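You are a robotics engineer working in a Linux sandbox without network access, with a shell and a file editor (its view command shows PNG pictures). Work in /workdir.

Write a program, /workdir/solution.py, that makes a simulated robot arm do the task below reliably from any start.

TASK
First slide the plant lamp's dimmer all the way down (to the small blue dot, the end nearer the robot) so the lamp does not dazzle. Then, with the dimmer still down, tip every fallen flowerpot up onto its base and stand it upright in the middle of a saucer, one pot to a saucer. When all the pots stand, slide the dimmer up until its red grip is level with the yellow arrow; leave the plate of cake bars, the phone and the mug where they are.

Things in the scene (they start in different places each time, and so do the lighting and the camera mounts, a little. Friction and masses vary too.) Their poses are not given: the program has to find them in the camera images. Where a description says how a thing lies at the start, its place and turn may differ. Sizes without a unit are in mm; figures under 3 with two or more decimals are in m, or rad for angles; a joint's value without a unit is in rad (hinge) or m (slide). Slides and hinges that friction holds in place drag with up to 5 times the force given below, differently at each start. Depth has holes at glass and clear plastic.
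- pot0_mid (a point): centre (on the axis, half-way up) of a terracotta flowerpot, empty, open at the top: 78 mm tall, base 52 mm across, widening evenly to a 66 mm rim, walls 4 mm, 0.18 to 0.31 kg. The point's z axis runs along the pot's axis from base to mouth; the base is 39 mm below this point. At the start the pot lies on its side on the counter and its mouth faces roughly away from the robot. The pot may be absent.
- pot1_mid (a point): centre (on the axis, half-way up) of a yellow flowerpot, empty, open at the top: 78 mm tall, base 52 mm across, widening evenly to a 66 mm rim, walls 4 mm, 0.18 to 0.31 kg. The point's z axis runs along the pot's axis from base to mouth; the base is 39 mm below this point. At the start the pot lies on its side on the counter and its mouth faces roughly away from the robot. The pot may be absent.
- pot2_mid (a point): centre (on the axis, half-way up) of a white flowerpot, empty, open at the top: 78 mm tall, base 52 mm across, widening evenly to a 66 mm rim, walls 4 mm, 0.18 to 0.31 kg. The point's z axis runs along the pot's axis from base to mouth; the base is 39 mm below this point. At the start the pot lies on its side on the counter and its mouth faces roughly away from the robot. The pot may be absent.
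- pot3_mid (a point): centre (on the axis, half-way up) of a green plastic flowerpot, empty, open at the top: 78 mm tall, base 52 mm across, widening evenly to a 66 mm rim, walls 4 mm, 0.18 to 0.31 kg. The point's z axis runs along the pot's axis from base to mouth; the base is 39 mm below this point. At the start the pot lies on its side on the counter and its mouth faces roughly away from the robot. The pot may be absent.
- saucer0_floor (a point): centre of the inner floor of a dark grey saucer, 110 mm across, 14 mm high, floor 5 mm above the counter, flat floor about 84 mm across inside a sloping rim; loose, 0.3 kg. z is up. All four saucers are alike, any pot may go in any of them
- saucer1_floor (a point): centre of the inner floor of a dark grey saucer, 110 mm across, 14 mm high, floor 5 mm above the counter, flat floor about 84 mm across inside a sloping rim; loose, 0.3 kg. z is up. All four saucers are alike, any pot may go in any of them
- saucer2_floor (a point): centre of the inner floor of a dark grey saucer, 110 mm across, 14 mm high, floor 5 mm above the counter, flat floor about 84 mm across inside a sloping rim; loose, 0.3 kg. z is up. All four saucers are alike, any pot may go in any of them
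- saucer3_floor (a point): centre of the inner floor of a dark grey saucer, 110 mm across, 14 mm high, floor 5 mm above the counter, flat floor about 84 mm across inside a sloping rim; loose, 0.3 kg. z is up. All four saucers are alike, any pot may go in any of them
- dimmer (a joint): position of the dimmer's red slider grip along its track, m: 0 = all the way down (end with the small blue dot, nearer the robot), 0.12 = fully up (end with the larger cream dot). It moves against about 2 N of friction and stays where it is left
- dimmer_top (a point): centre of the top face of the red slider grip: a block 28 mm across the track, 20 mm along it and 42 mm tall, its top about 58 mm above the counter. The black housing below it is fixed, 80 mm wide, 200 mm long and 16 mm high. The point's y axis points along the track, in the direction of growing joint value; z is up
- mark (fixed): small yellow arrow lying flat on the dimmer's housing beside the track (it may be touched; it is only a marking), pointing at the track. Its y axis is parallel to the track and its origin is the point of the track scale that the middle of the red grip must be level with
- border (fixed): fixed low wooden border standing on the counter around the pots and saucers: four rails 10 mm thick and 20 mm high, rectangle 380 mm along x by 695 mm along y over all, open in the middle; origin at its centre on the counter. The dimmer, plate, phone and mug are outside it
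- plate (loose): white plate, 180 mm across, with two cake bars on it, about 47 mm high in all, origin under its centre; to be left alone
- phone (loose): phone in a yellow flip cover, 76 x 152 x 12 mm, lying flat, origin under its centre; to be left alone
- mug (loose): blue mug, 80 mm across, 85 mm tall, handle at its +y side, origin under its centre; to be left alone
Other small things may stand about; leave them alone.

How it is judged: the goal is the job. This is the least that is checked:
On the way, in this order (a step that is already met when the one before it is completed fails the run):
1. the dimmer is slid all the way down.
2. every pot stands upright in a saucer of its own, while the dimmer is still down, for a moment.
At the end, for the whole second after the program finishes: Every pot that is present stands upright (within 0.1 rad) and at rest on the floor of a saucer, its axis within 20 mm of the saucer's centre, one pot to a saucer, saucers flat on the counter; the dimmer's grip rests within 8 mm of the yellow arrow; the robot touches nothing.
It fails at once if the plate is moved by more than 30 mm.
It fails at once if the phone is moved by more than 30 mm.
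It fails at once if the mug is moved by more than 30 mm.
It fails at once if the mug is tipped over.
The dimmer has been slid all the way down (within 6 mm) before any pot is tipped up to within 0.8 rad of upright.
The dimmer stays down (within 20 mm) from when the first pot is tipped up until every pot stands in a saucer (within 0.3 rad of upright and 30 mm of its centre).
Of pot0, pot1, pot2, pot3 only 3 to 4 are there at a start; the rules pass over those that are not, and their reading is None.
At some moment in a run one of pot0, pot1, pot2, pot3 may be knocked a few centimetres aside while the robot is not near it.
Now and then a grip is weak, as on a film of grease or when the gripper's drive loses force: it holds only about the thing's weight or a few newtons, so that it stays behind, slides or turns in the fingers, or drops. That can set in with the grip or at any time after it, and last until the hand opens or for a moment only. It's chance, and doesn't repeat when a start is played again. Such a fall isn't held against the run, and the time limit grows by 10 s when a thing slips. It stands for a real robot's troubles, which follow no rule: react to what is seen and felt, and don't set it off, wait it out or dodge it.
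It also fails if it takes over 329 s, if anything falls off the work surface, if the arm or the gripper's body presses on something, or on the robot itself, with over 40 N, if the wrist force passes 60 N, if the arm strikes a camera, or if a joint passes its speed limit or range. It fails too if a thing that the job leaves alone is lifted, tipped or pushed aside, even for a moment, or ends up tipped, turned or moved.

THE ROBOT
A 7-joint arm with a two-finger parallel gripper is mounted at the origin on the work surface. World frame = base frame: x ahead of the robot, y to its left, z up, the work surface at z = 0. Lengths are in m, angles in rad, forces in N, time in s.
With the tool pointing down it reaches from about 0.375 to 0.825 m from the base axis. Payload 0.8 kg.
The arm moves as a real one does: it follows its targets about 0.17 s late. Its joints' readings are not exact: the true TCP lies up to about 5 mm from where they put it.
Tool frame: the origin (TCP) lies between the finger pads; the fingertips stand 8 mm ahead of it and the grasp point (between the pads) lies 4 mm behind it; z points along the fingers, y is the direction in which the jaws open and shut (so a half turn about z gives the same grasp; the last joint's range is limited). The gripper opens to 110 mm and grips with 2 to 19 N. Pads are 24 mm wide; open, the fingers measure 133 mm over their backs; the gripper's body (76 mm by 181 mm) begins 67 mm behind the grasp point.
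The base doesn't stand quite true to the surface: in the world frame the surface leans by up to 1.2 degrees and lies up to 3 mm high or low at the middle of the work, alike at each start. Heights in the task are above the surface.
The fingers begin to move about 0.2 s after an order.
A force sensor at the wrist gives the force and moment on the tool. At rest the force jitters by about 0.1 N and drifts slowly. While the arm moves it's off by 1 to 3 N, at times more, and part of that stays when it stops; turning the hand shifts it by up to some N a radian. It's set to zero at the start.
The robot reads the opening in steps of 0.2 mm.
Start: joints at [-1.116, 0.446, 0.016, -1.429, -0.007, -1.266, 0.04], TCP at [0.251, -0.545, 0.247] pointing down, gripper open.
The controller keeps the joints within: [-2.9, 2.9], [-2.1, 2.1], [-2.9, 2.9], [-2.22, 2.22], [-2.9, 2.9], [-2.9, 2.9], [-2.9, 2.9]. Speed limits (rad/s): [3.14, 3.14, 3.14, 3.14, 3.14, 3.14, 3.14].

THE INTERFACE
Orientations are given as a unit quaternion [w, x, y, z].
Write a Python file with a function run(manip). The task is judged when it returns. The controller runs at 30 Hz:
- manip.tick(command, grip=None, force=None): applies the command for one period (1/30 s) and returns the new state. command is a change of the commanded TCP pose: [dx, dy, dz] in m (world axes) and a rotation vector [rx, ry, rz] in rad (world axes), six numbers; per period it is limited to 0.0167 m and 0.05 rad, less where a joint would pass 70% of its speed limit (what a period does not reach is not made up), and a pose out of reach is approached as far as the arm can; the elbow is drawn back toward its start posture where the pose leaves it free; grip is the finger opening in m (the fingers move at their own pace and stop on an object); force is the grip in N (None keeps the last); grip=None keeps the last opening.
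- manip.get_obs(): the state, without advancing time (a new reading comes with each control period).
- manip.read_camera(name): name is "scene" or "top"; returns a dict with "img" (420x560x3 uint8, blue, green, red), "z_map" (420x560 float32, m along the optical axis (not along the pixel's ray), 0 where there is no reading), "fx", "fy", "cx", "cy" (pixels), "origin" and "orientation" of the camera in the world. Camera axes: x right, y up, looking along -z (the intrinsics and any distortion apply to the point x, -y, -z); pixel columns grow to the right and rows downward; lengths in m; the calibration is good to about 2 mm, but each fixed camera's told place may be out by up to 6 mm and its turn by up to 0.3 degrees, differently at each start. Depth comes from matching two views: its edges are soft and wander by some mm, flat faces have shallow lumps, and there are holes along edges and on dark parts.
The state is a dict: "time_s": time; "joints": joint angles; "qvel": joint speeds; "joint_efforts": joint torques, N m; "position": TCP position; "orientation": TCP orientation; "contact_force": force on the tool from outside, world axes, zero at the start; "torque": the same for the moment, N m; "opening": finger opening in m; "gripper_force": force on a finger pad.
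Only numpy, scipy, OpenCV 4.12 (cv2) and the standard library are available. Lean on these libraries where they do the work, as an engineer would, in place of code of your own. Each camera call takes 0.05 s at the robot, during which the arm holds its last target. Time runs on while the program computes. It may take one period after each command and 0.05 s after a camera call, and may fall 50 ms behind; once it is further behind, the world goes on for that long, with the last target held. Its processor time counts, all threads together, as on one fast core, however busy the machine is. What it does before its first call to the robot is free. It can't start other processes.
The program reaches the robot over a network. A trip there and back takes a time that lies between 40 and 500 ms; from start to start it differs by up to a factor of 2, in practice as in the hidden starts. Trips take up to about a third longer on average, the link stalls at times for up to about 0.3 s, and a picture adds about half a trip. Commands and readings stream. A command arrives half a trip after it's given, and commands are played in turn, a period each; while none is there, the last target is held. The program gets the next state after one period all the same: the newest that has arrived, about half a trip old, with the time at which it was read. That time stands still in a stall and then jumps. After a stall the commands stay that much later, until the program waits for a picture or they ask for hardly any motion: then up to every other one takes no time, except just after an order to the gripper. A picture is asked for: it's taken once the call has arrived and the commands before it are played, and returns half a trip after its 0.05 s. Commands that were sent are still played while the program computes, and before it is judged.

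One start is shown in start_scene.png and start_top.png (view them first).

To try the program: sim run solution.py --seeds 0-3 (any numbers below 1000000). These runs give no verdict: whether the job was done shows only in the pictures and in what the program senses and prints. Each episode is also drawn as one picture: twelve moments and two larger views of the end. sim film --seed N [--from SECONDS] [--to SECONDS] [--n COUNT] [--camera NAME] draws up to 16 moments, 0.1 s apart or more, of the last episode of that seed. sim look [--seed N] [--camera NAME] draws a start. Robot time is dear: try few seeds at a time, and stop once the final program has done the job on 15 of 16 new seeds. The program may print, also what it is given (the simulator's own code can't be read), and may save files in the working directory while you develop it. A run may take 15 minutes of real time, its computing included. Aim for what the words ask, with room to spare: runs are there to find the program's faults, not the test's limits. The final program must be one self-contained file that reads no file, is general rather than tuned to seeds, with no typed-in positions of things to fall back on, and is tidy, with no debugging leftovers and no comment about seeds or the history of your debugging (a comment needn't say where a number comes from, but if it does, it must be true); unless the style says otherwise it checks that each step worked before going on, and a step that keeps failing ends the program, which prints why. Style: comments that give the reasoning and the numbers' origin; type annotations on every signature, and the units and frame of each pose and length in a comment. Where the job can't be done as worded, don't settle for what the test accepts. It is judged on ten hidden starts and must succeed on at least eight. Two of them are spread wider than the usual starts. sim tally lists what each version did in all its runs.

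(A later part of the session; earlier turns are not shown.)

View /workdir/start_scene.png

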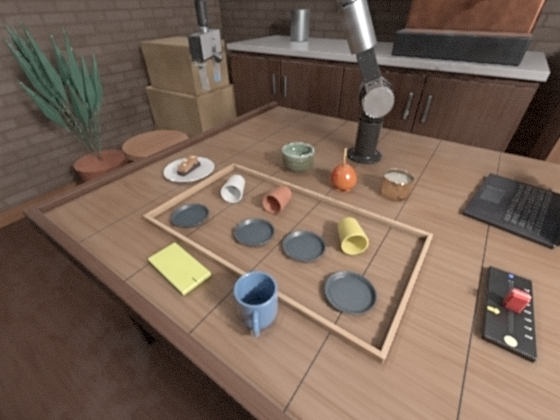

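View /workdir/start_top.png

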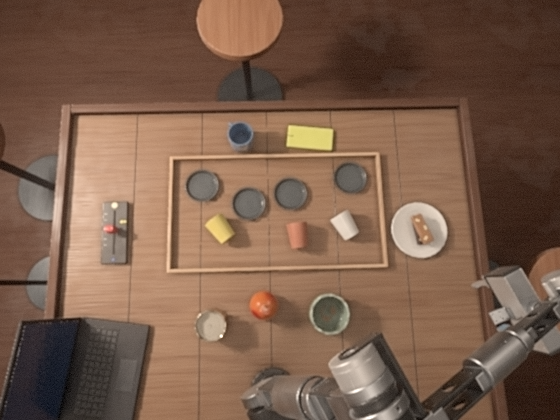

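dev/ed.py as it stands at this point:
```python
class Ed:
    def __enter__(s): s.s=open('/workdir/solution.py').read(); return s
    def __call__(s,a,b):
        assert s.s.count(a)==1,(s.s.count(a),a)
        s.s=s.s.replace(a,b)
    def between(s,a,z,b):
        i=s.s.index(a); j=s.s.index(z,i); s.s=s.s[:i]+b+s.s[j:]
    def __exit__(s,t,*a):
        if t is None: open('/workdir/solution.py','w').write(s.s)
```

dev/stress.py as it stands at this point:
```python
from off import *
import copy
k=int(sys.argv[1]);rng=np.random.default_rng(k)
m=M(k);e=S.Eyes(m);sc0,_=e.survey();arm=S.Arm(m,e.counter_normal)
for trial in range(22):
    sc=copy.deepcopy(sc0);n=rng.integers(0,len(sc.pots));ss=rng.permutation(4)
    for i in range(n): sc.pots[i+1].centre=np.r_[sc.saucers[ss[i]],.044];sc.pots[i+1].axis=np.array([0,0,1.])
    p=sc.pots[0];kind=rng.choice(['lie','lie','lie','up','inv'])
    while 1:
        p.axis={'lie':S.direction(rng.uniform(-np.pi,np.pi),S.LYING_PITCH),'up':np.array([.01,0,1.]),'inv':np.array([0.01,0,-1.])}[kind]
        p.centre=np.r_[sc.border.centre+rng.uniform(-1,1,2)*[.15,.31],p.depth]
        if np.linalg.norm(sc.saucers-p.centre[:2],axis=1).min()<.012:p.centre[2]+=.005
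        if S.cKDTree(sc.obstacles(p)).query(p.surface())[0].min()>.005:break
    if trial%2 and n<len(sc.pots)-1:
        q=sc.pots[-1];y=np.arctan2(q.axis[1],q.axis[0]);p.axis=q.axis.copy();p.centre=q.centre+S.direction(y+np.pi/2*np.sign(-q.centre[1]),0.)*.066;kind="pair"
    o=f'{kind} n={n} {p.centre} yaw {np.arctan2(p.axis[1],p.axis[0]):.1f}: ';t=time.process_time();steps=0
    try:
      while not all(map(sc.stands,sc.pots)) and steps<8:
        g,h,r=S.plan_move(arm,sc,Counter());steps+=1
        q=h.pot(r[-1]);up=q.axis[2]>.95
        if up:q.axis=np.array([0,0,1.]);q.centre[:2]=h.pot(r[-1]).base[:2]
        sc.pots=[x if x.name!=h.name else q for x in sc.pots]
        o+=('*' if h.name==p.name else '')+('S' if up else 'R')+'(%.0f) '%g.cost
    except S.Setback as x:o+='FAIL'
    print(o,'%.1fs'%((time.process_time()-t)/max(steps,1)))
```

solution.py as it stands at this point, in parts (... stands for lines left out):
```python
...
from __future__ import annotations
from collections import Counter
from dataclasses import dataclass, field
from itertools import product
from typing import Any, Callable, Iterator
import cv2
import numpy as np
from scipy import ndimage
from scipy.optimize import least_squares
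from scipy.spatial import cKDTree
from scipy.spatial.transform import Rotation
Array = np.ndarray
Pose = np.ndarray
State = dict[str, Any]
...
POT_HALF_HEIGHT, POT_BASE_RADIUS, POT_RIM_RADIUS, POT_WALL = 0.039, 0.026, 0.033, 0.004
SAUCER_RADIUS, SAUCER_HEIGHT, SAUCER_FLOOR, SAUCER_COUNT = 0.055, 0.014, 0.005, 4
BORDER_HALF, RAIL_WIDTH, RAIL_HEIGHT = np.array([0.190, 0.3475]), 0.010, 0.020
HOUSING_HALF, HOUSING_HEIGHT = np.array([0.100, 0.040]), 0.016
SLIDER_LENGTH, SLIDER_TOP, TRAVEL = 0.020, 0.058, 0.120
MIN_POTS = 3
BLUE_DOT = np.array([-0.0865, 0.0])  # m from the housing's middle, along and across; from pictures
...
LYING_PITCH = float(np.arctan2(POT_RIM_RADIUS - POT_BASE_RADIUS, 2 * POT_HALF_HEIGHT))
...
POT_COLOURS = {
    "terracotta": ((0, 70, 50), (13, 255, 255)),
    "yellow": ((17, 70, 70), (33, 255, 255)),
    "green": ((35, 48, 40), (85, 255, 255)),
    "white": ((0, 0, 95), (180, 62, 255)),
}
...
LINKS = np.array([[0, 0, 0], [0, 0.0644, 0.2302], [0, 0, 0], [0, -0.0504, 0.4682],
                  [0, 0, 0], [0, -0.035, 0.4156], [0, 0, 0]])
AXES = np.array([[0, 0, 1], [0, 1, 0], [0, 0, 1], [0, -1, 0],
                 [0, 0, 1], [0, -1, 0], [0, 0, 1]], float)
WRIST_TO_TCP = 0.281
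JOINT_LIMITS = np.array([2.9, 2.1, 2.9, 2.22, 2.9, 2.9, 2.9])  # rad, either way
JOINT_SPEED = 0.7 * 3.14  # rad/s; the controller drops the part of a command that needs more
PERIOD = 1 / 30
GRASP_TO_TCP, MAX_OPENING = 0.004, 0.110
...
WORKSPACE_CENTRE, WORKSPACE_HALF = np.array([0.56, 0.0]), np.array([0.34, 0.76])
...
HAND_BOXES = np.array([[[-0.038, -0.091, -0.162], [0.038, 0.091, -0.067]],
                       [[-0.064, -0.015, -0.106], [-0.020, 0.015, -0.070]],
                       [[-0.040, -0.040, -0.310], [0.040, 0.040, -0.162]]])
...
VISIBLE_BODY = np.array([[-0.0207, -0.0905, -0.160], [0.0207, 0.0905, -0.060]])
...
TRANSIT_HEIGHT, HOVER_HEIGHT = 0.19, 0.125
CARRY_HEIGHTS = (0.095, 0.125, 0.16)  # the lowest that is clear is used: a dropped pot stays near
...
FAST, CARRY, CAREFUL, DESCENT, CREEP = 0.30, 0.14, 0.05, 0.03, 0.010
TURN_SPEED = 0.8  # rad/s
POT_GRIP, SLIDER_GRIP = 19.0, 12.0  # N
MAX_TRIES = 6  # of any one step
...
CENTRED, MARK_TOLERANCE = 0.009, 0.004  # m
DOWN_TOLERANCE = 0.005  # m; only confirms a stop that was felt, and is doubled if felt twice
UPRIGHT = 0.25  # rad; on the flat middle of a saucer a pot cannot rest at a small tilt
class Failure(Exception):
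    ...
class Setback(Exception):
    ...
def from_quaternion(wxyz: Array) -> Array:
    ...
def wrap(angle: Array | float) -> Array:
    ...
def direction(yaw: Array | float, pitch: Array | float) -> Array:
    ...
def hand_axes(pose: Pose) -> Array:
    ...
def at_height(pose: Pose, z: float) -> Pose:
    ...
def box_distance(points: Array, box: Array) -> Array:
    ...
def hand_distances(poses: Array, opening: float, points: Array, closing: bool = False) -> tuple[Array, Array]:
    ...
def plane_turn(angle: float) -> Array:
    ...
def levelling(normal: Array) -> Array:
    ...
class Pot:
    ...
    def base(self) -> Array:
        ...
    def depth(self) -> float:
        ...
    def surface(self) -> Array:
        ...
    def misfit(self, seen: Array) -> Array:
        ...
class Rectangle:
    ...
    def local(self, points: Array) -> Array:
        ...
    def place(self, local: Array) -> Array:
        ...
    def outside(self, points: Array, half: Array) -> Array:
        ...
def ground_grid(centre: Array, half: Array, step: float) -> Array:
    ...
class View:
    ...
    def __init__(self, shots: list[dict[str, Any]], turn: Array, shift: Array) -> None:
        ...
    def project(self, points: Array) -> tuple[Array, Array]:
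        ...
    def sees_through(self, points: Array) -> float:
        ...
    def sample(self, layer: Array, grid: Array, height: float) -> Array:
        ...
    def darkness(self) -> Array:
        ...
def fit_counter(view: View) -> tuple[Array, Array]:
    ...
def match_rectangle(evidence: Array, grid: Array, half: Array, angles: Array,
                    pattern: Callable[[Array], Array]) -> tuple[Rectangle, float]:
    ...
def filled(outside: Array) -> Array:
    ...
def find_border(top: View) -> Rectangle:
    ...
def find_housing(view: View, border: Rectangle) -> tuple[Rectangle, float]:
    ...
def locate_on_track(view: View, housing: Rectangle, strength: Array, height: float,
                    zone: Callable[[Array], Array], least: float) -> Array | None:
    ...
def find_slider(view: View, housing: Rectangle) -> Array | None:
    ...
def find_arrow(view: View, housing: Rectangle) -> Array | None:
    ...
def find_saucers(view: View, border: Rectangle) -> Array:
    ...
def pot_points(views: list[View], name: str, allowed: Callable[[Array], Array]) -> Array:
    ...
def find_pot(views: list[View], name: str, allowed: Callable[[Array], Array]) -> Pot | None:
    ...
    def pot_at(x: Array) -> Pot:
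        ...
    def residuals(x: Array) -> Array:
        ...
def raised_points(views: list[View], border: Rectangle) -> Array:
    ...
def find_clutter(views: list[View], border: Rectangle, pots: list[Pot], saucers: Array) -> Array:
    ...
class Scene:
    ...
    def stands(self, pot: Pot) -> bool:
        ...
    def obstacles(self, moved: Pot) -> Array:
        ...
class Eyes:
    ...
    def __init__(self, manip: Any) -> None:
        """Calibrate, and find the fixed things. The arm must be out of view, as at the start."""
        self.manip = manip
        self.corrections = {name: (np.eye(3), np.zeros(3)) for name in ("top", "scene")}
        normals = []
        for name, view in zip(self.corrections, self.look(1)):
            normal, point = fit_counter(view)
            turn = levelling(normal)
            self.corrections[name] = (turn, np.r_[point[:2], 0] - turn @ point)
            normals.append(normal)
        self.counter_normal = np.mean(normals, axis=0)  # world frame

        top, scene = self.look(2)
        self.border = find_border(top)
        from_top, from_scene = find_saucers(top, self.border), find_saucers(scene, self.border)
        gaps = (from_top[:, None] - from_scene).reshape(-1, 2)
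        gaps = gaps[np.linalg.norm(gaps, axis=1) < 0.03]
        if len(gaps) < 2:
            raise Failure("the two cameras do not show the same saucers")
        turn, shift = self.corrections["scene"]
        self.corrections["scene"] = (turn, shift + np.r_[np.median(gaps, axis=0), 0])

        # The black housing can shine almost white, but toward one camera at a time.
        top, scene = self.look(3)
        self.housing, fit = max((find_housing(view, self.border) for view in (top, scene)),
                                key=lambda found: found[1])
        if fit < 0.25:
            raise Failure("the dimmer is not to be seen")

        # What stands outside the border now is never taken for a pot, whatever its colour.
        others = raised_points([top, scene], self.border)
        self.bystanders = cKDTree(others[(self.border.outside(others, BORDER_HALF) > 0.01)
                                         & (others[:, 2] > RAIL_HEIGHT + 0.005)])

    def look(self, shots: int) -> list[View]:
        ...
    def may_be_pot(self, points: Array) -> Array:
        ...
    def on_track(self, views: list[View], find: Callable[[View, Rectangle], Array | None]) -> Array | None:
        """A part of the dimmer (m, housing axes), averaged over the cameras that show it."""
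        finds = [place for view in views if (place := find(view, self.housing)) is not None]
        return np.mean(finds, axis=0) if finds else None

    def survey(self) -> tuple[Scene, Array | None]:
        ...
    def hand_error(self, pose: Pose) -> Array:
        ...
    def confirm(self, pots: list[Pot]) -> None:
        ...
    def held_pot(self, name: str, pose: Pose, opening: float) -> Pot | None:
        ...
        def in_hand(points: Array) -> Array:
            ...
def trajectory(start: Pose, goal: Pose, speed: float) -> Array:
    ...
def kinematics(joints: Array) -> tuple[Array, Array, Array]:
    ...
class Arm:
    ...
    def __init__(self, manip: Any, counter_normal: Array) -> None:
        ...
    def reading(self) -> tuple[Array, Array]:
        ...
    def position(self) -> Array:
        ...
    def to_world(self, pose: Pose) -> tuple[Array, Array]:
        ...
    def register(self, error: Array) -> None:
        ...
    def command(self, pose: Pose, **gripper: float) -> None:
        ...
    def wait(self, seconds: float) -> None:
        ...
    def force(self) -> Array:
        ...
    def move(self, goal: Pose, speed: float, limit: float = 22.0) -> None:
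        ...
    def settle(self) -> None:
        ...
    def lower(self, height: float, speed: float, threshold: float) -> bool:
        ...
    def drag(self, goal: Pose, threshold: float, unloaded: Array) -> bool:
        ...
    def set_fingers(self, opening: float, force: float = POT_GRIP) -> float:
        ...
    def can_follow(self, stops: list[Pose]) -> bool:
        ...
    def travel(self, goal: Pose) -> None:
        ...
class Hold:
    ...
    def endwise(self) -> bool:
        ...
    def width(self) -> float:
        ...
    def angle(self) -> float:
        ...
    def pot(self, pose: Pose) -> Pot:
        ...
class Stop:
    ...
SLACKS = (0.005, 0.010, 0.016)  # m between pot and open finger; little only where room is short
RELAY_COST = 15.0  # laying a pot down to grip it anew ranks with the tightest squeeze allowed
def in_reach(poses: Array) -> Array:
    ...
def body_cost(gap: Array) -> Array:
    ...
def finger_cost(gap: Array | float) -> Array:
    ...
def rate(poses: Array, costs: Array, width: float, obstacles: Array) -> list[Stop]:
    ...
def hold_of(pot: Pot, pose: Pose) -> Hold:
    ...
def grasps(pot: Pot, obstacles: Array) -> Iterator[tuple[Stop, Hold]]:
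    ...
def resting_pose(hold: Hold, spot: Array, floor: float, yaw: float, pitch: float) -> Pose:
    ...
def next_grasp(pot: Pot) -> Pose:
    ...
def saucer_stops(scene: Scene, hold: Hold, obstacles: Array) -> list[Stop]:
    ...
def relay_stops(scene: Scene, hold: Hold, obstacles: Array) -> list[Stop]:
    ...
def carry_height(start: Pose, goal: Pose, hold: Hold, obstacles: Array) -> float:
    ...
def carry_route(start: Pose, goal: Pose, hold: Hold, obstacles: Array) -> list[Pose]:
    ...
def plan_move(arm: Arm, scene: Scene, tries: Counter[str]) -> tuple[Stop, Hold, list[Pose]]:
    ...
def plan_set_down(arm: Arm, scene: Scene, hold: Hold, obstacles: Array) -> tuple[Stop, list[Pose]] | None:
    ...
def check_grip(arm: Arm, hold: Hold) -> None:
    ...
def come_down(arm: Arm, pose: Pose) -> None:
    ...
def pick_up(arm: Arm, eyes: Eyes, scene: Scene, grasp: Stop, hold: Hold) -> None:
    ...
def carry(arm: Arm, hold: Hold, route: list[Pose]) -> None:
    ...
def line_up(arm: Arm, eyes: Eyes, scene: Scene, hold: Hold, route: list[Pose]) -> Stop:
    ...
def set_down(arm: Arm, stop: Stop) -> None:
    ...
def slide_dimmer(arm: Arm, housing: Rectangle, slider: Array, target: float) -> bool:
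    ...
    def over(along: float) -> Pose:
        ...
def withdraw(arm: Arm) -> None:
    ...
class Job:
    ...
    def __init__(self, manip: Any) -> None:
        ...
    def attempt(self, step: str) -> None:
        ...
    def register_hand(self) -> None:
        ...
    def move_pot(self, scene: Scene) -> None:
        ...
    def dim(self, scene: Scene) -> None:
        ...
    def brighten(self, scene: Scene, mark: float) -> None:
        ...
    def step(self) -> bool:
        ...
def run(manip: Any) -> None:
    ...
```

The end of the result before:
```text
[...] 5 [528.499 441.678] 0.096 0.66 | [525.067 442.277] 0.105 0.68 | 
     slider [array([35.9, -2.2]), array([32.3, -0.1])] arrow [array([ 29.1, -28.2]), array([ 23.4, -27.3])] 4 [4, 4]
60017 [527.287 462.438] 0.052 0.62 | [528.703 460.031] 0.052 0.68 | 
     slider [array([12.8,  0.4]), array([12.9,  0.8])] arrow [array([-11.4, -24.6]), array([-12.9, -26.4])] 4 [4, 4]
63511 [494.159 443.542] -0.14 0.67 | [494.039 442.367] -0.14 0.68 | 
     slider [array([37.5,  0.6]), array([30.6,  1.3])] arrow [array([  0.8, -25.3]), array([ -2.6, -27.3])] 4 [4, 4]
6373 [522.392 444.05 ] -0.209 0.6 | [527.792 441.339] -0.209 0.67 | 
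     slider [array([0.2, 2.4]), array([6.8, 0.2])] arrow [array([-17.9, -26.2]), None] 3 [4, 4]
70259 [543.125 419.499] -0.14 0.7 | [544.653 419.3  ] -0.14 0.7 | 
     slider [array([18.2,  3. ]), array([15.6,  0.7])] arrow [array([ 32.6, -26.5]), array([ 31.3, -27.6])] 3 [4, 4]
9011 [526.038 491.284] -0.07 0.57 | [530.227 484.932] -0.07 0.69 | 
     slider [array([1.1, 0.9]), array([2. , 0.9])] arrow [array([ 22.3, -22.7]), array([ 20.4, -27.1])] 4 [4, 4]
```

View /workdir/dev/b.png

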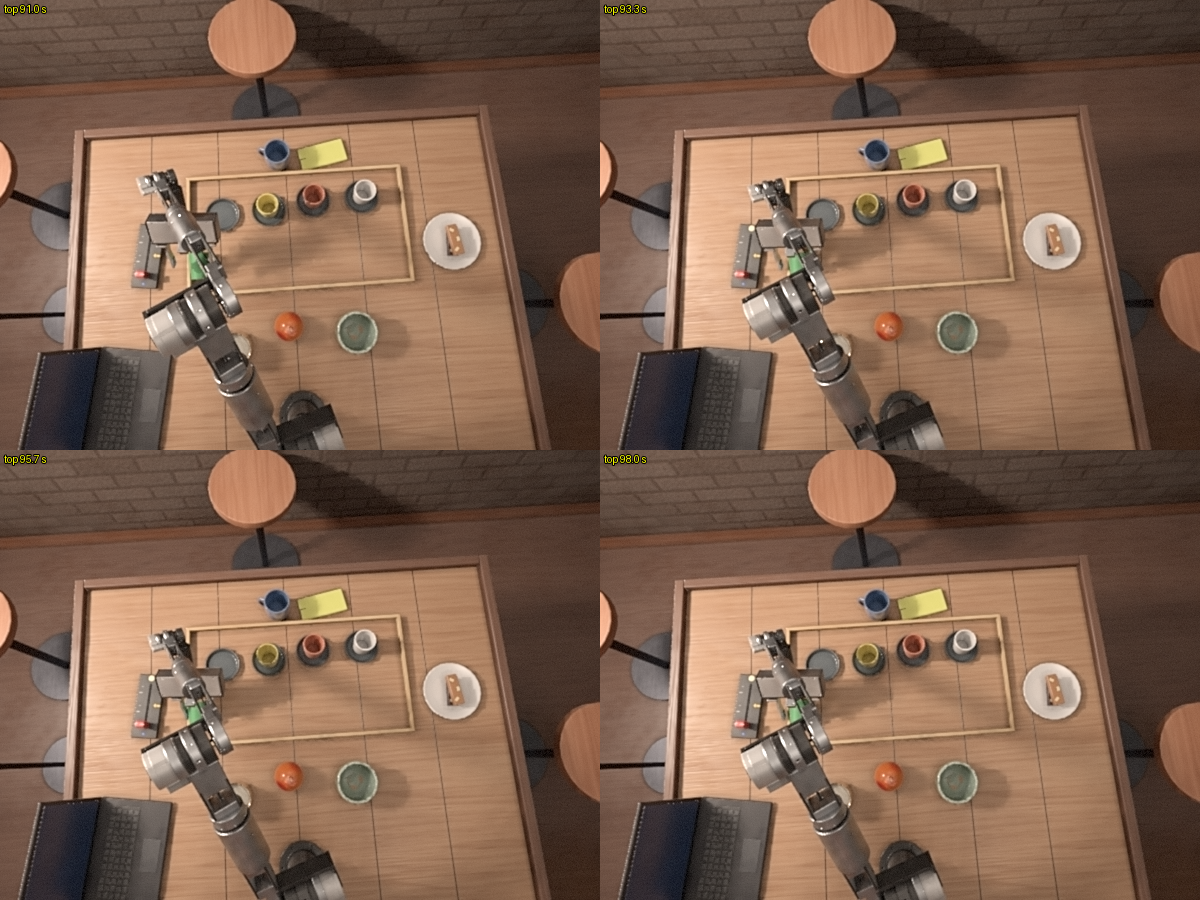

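```bash
cd /workdir/dev; python3 - <<'E'
from ed import Ed
with Ed() as r:
    r('''            raise Failure("the dimmer is not to be seen")

''','''            raise Failure("the dimmer is not to be seen")
        # Where glare washes out the arrow, it also eats into the grip's outline.
        self.clear_views = [index for index, view in enumerate((top, scene))
                            if find_arrow(view, self.housing) is not None] or [0, 1]

''')
    r('''averaged over the cameras that show it."""
        finds = [place for view in views if (place := find(view, self.housing)) is not None]
''','''averaged over the cameras that show it well."""
        finds = [place for index in self.clear_views
                 if (place := find(views[index], self.housing)) is not None]
''')
    r("but toward one camera at a time.","but hardly toward both cameras at once.")
E
cd ..; sed -i 's/^    if trial%2 and/    if trial%4==0:\n        y=rng.uniform(-.3,.3);p.axis=S.direction(y,S.LYING_PITCH);p.centre=np.r_[sc.border.centre+[-.09,rng.choice([-1,1])*(.305-abs(y)*.035-rng.uniform(0,.02))],p.depth];kind="rail"\n        sc.pots=[x for x in sc.pots if x is p or np.linalg.norm(x.centre-p.centre)>.085];n=9\n&/' dev/stress.py
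for k in 0 3 4; do OMP_NUM_THREADS=1 python3 dev/stress.py $k > dev/s$k.txt 2>&1 & done; wait; cat dev/s[034].txt | wc -l; cat dev/s[034].txt | grep -E "rail|FAIL|Error|File"; for s in 211 215; do sim run solution.py --seeds $s; done
```

```text
66
rail n=9 [ 0.455 -0.305  0.029] yaw 0.1: *R(3) *S(0)  0.3s
pair n=1 [ 0.513 -0.004  0.028] yaw 0.4: R(3) S(0) FAIL 0.4s
rail n=9 [0.455 0.269 0.029] yaw -0.0: S(0) *S(12)  0.5s
rail n=9 [ 0.455 -0.3    0.029] yaw 0.1: S(0) S(0) *S(15)  0.9s
pair n=0 [ 0.513 -0.004  0.028] yaw 0.4: S(4) R(3) S(0) FAIL 0.6s
pair n=1 [ 0.513 -0.004  0.028] yaw 0.4: R(3) S(0) FAIL 0.5s
rail n=9 [0.455 0.272 0.029] yaw 0.2: S(0) *R(3) *S(0)  0.3s
rail n=9 [ 0.455 -0.307  0.029] yaw 0.1: S(0) S(0) *R(3) *S(0)  0.4s
pair n=0 [ 0.513 -0.004  0.028] yaw 0.4: S(4) R(3) S(0) FAIL 0.6s
rail n=9 [ 0.455 -0.296  0.029] yaw 0.2: S(0) S(0) *S(9)  0.9s
rail n=9 [0.46  0.276 0.029] yaw -0.0: *R(3) *S(0)  0.3s
rail n=9 [0.46  0.264 0.029] yaw -0.1: S(0) S(0) *R(3) *S(0)  0.7s
rail n=9 [0.46  0.257 0.029] yaw -0.3: S(0) S(0) *S(9)  1.3s
rail n=9 [0.46  0.263 0.029] yaw -0.2: S(0) S(0) *R(3) *S(0)  0.8s
rail n=9 [ 0.46  -0.318  0.029] yaw -0.0: S(0) S(0) *R(3) *S(0)  0.7s
rail n=9 [0.46  0.261 0.029] yaw -0.3: S(0) S(0) *S(13)  1.3s
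rail n=9 [0.455 0.266 0.029] yaw 0.0: S(0) *R(3) *S(0)  0.3s
rail n=9 [ 0.455 -0.302  0.029] yaw 0.2: *S(10)  0.2s
rail n=9 [ 0.455 -0.318  0.029] yaw 0.1: S(0) *R(3) *S(0)  0.3s
rail n=9 [ 0.455 -0.309  0.029] yaw -0.2: S(0) *R(3) *S(0)  0.3s
rail n=9 [0.455 0.273 0.029] yaw -0.1: *R(3) *S(0)  0.3s
rail n=9 [ 0.455 -0.313  0.029] yaw -0.2: S(0) *R(3) *S(1)  0.3s
seed 211: ran (147.77 s, 6.7 s of it while the program computed)
  peaks (forces smoothed over 0.04 s; joint_speed as a share of its limit): {'wrist_N': 24.81, 'joint_speed': 0.5}
  printed:
      6.6 s: slide the dimmer down
     25.3 s: move the white pot
     45.0 s: move the yellow pot
     65.7 s: move the terracotta pot
     84.5 s: move the green pot
    104.2 s: move the green pot
    125.3 s: slide the dimmer to the arrow
    done: 4 pots stand within 4 mm of a saucer's middle, the grip 2.7 mm from the arrow
seed 211 drawn, picture: /workdir/pics/film_52_211.png
1 run
seed 215: ran (149.01 s, 7.33 s of it while the program computed)
  peaks (forces smoothed over 0.04 s; joint_speed as a share of its limit): {'wrist_N': 23.07, 'joint_speed': 0.54}
  printed:
      6.8 s: slide the dimmer down
     25.6 s: move the white pot
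     47.1 s: move the yellow pot
     69.3 s: move the green pot
     92.0 s: move the terracotta pot
    107.7 s: move the terracotta pot
    126.4 s: slide the dimmer to the arrow
    done: 4 pots stand within 3 mm of a saucer's middle, the grip 0.2 mm from the arrow
seed 215 drawn, picture: /workdir/pics/film_53_215.png
1 run
```

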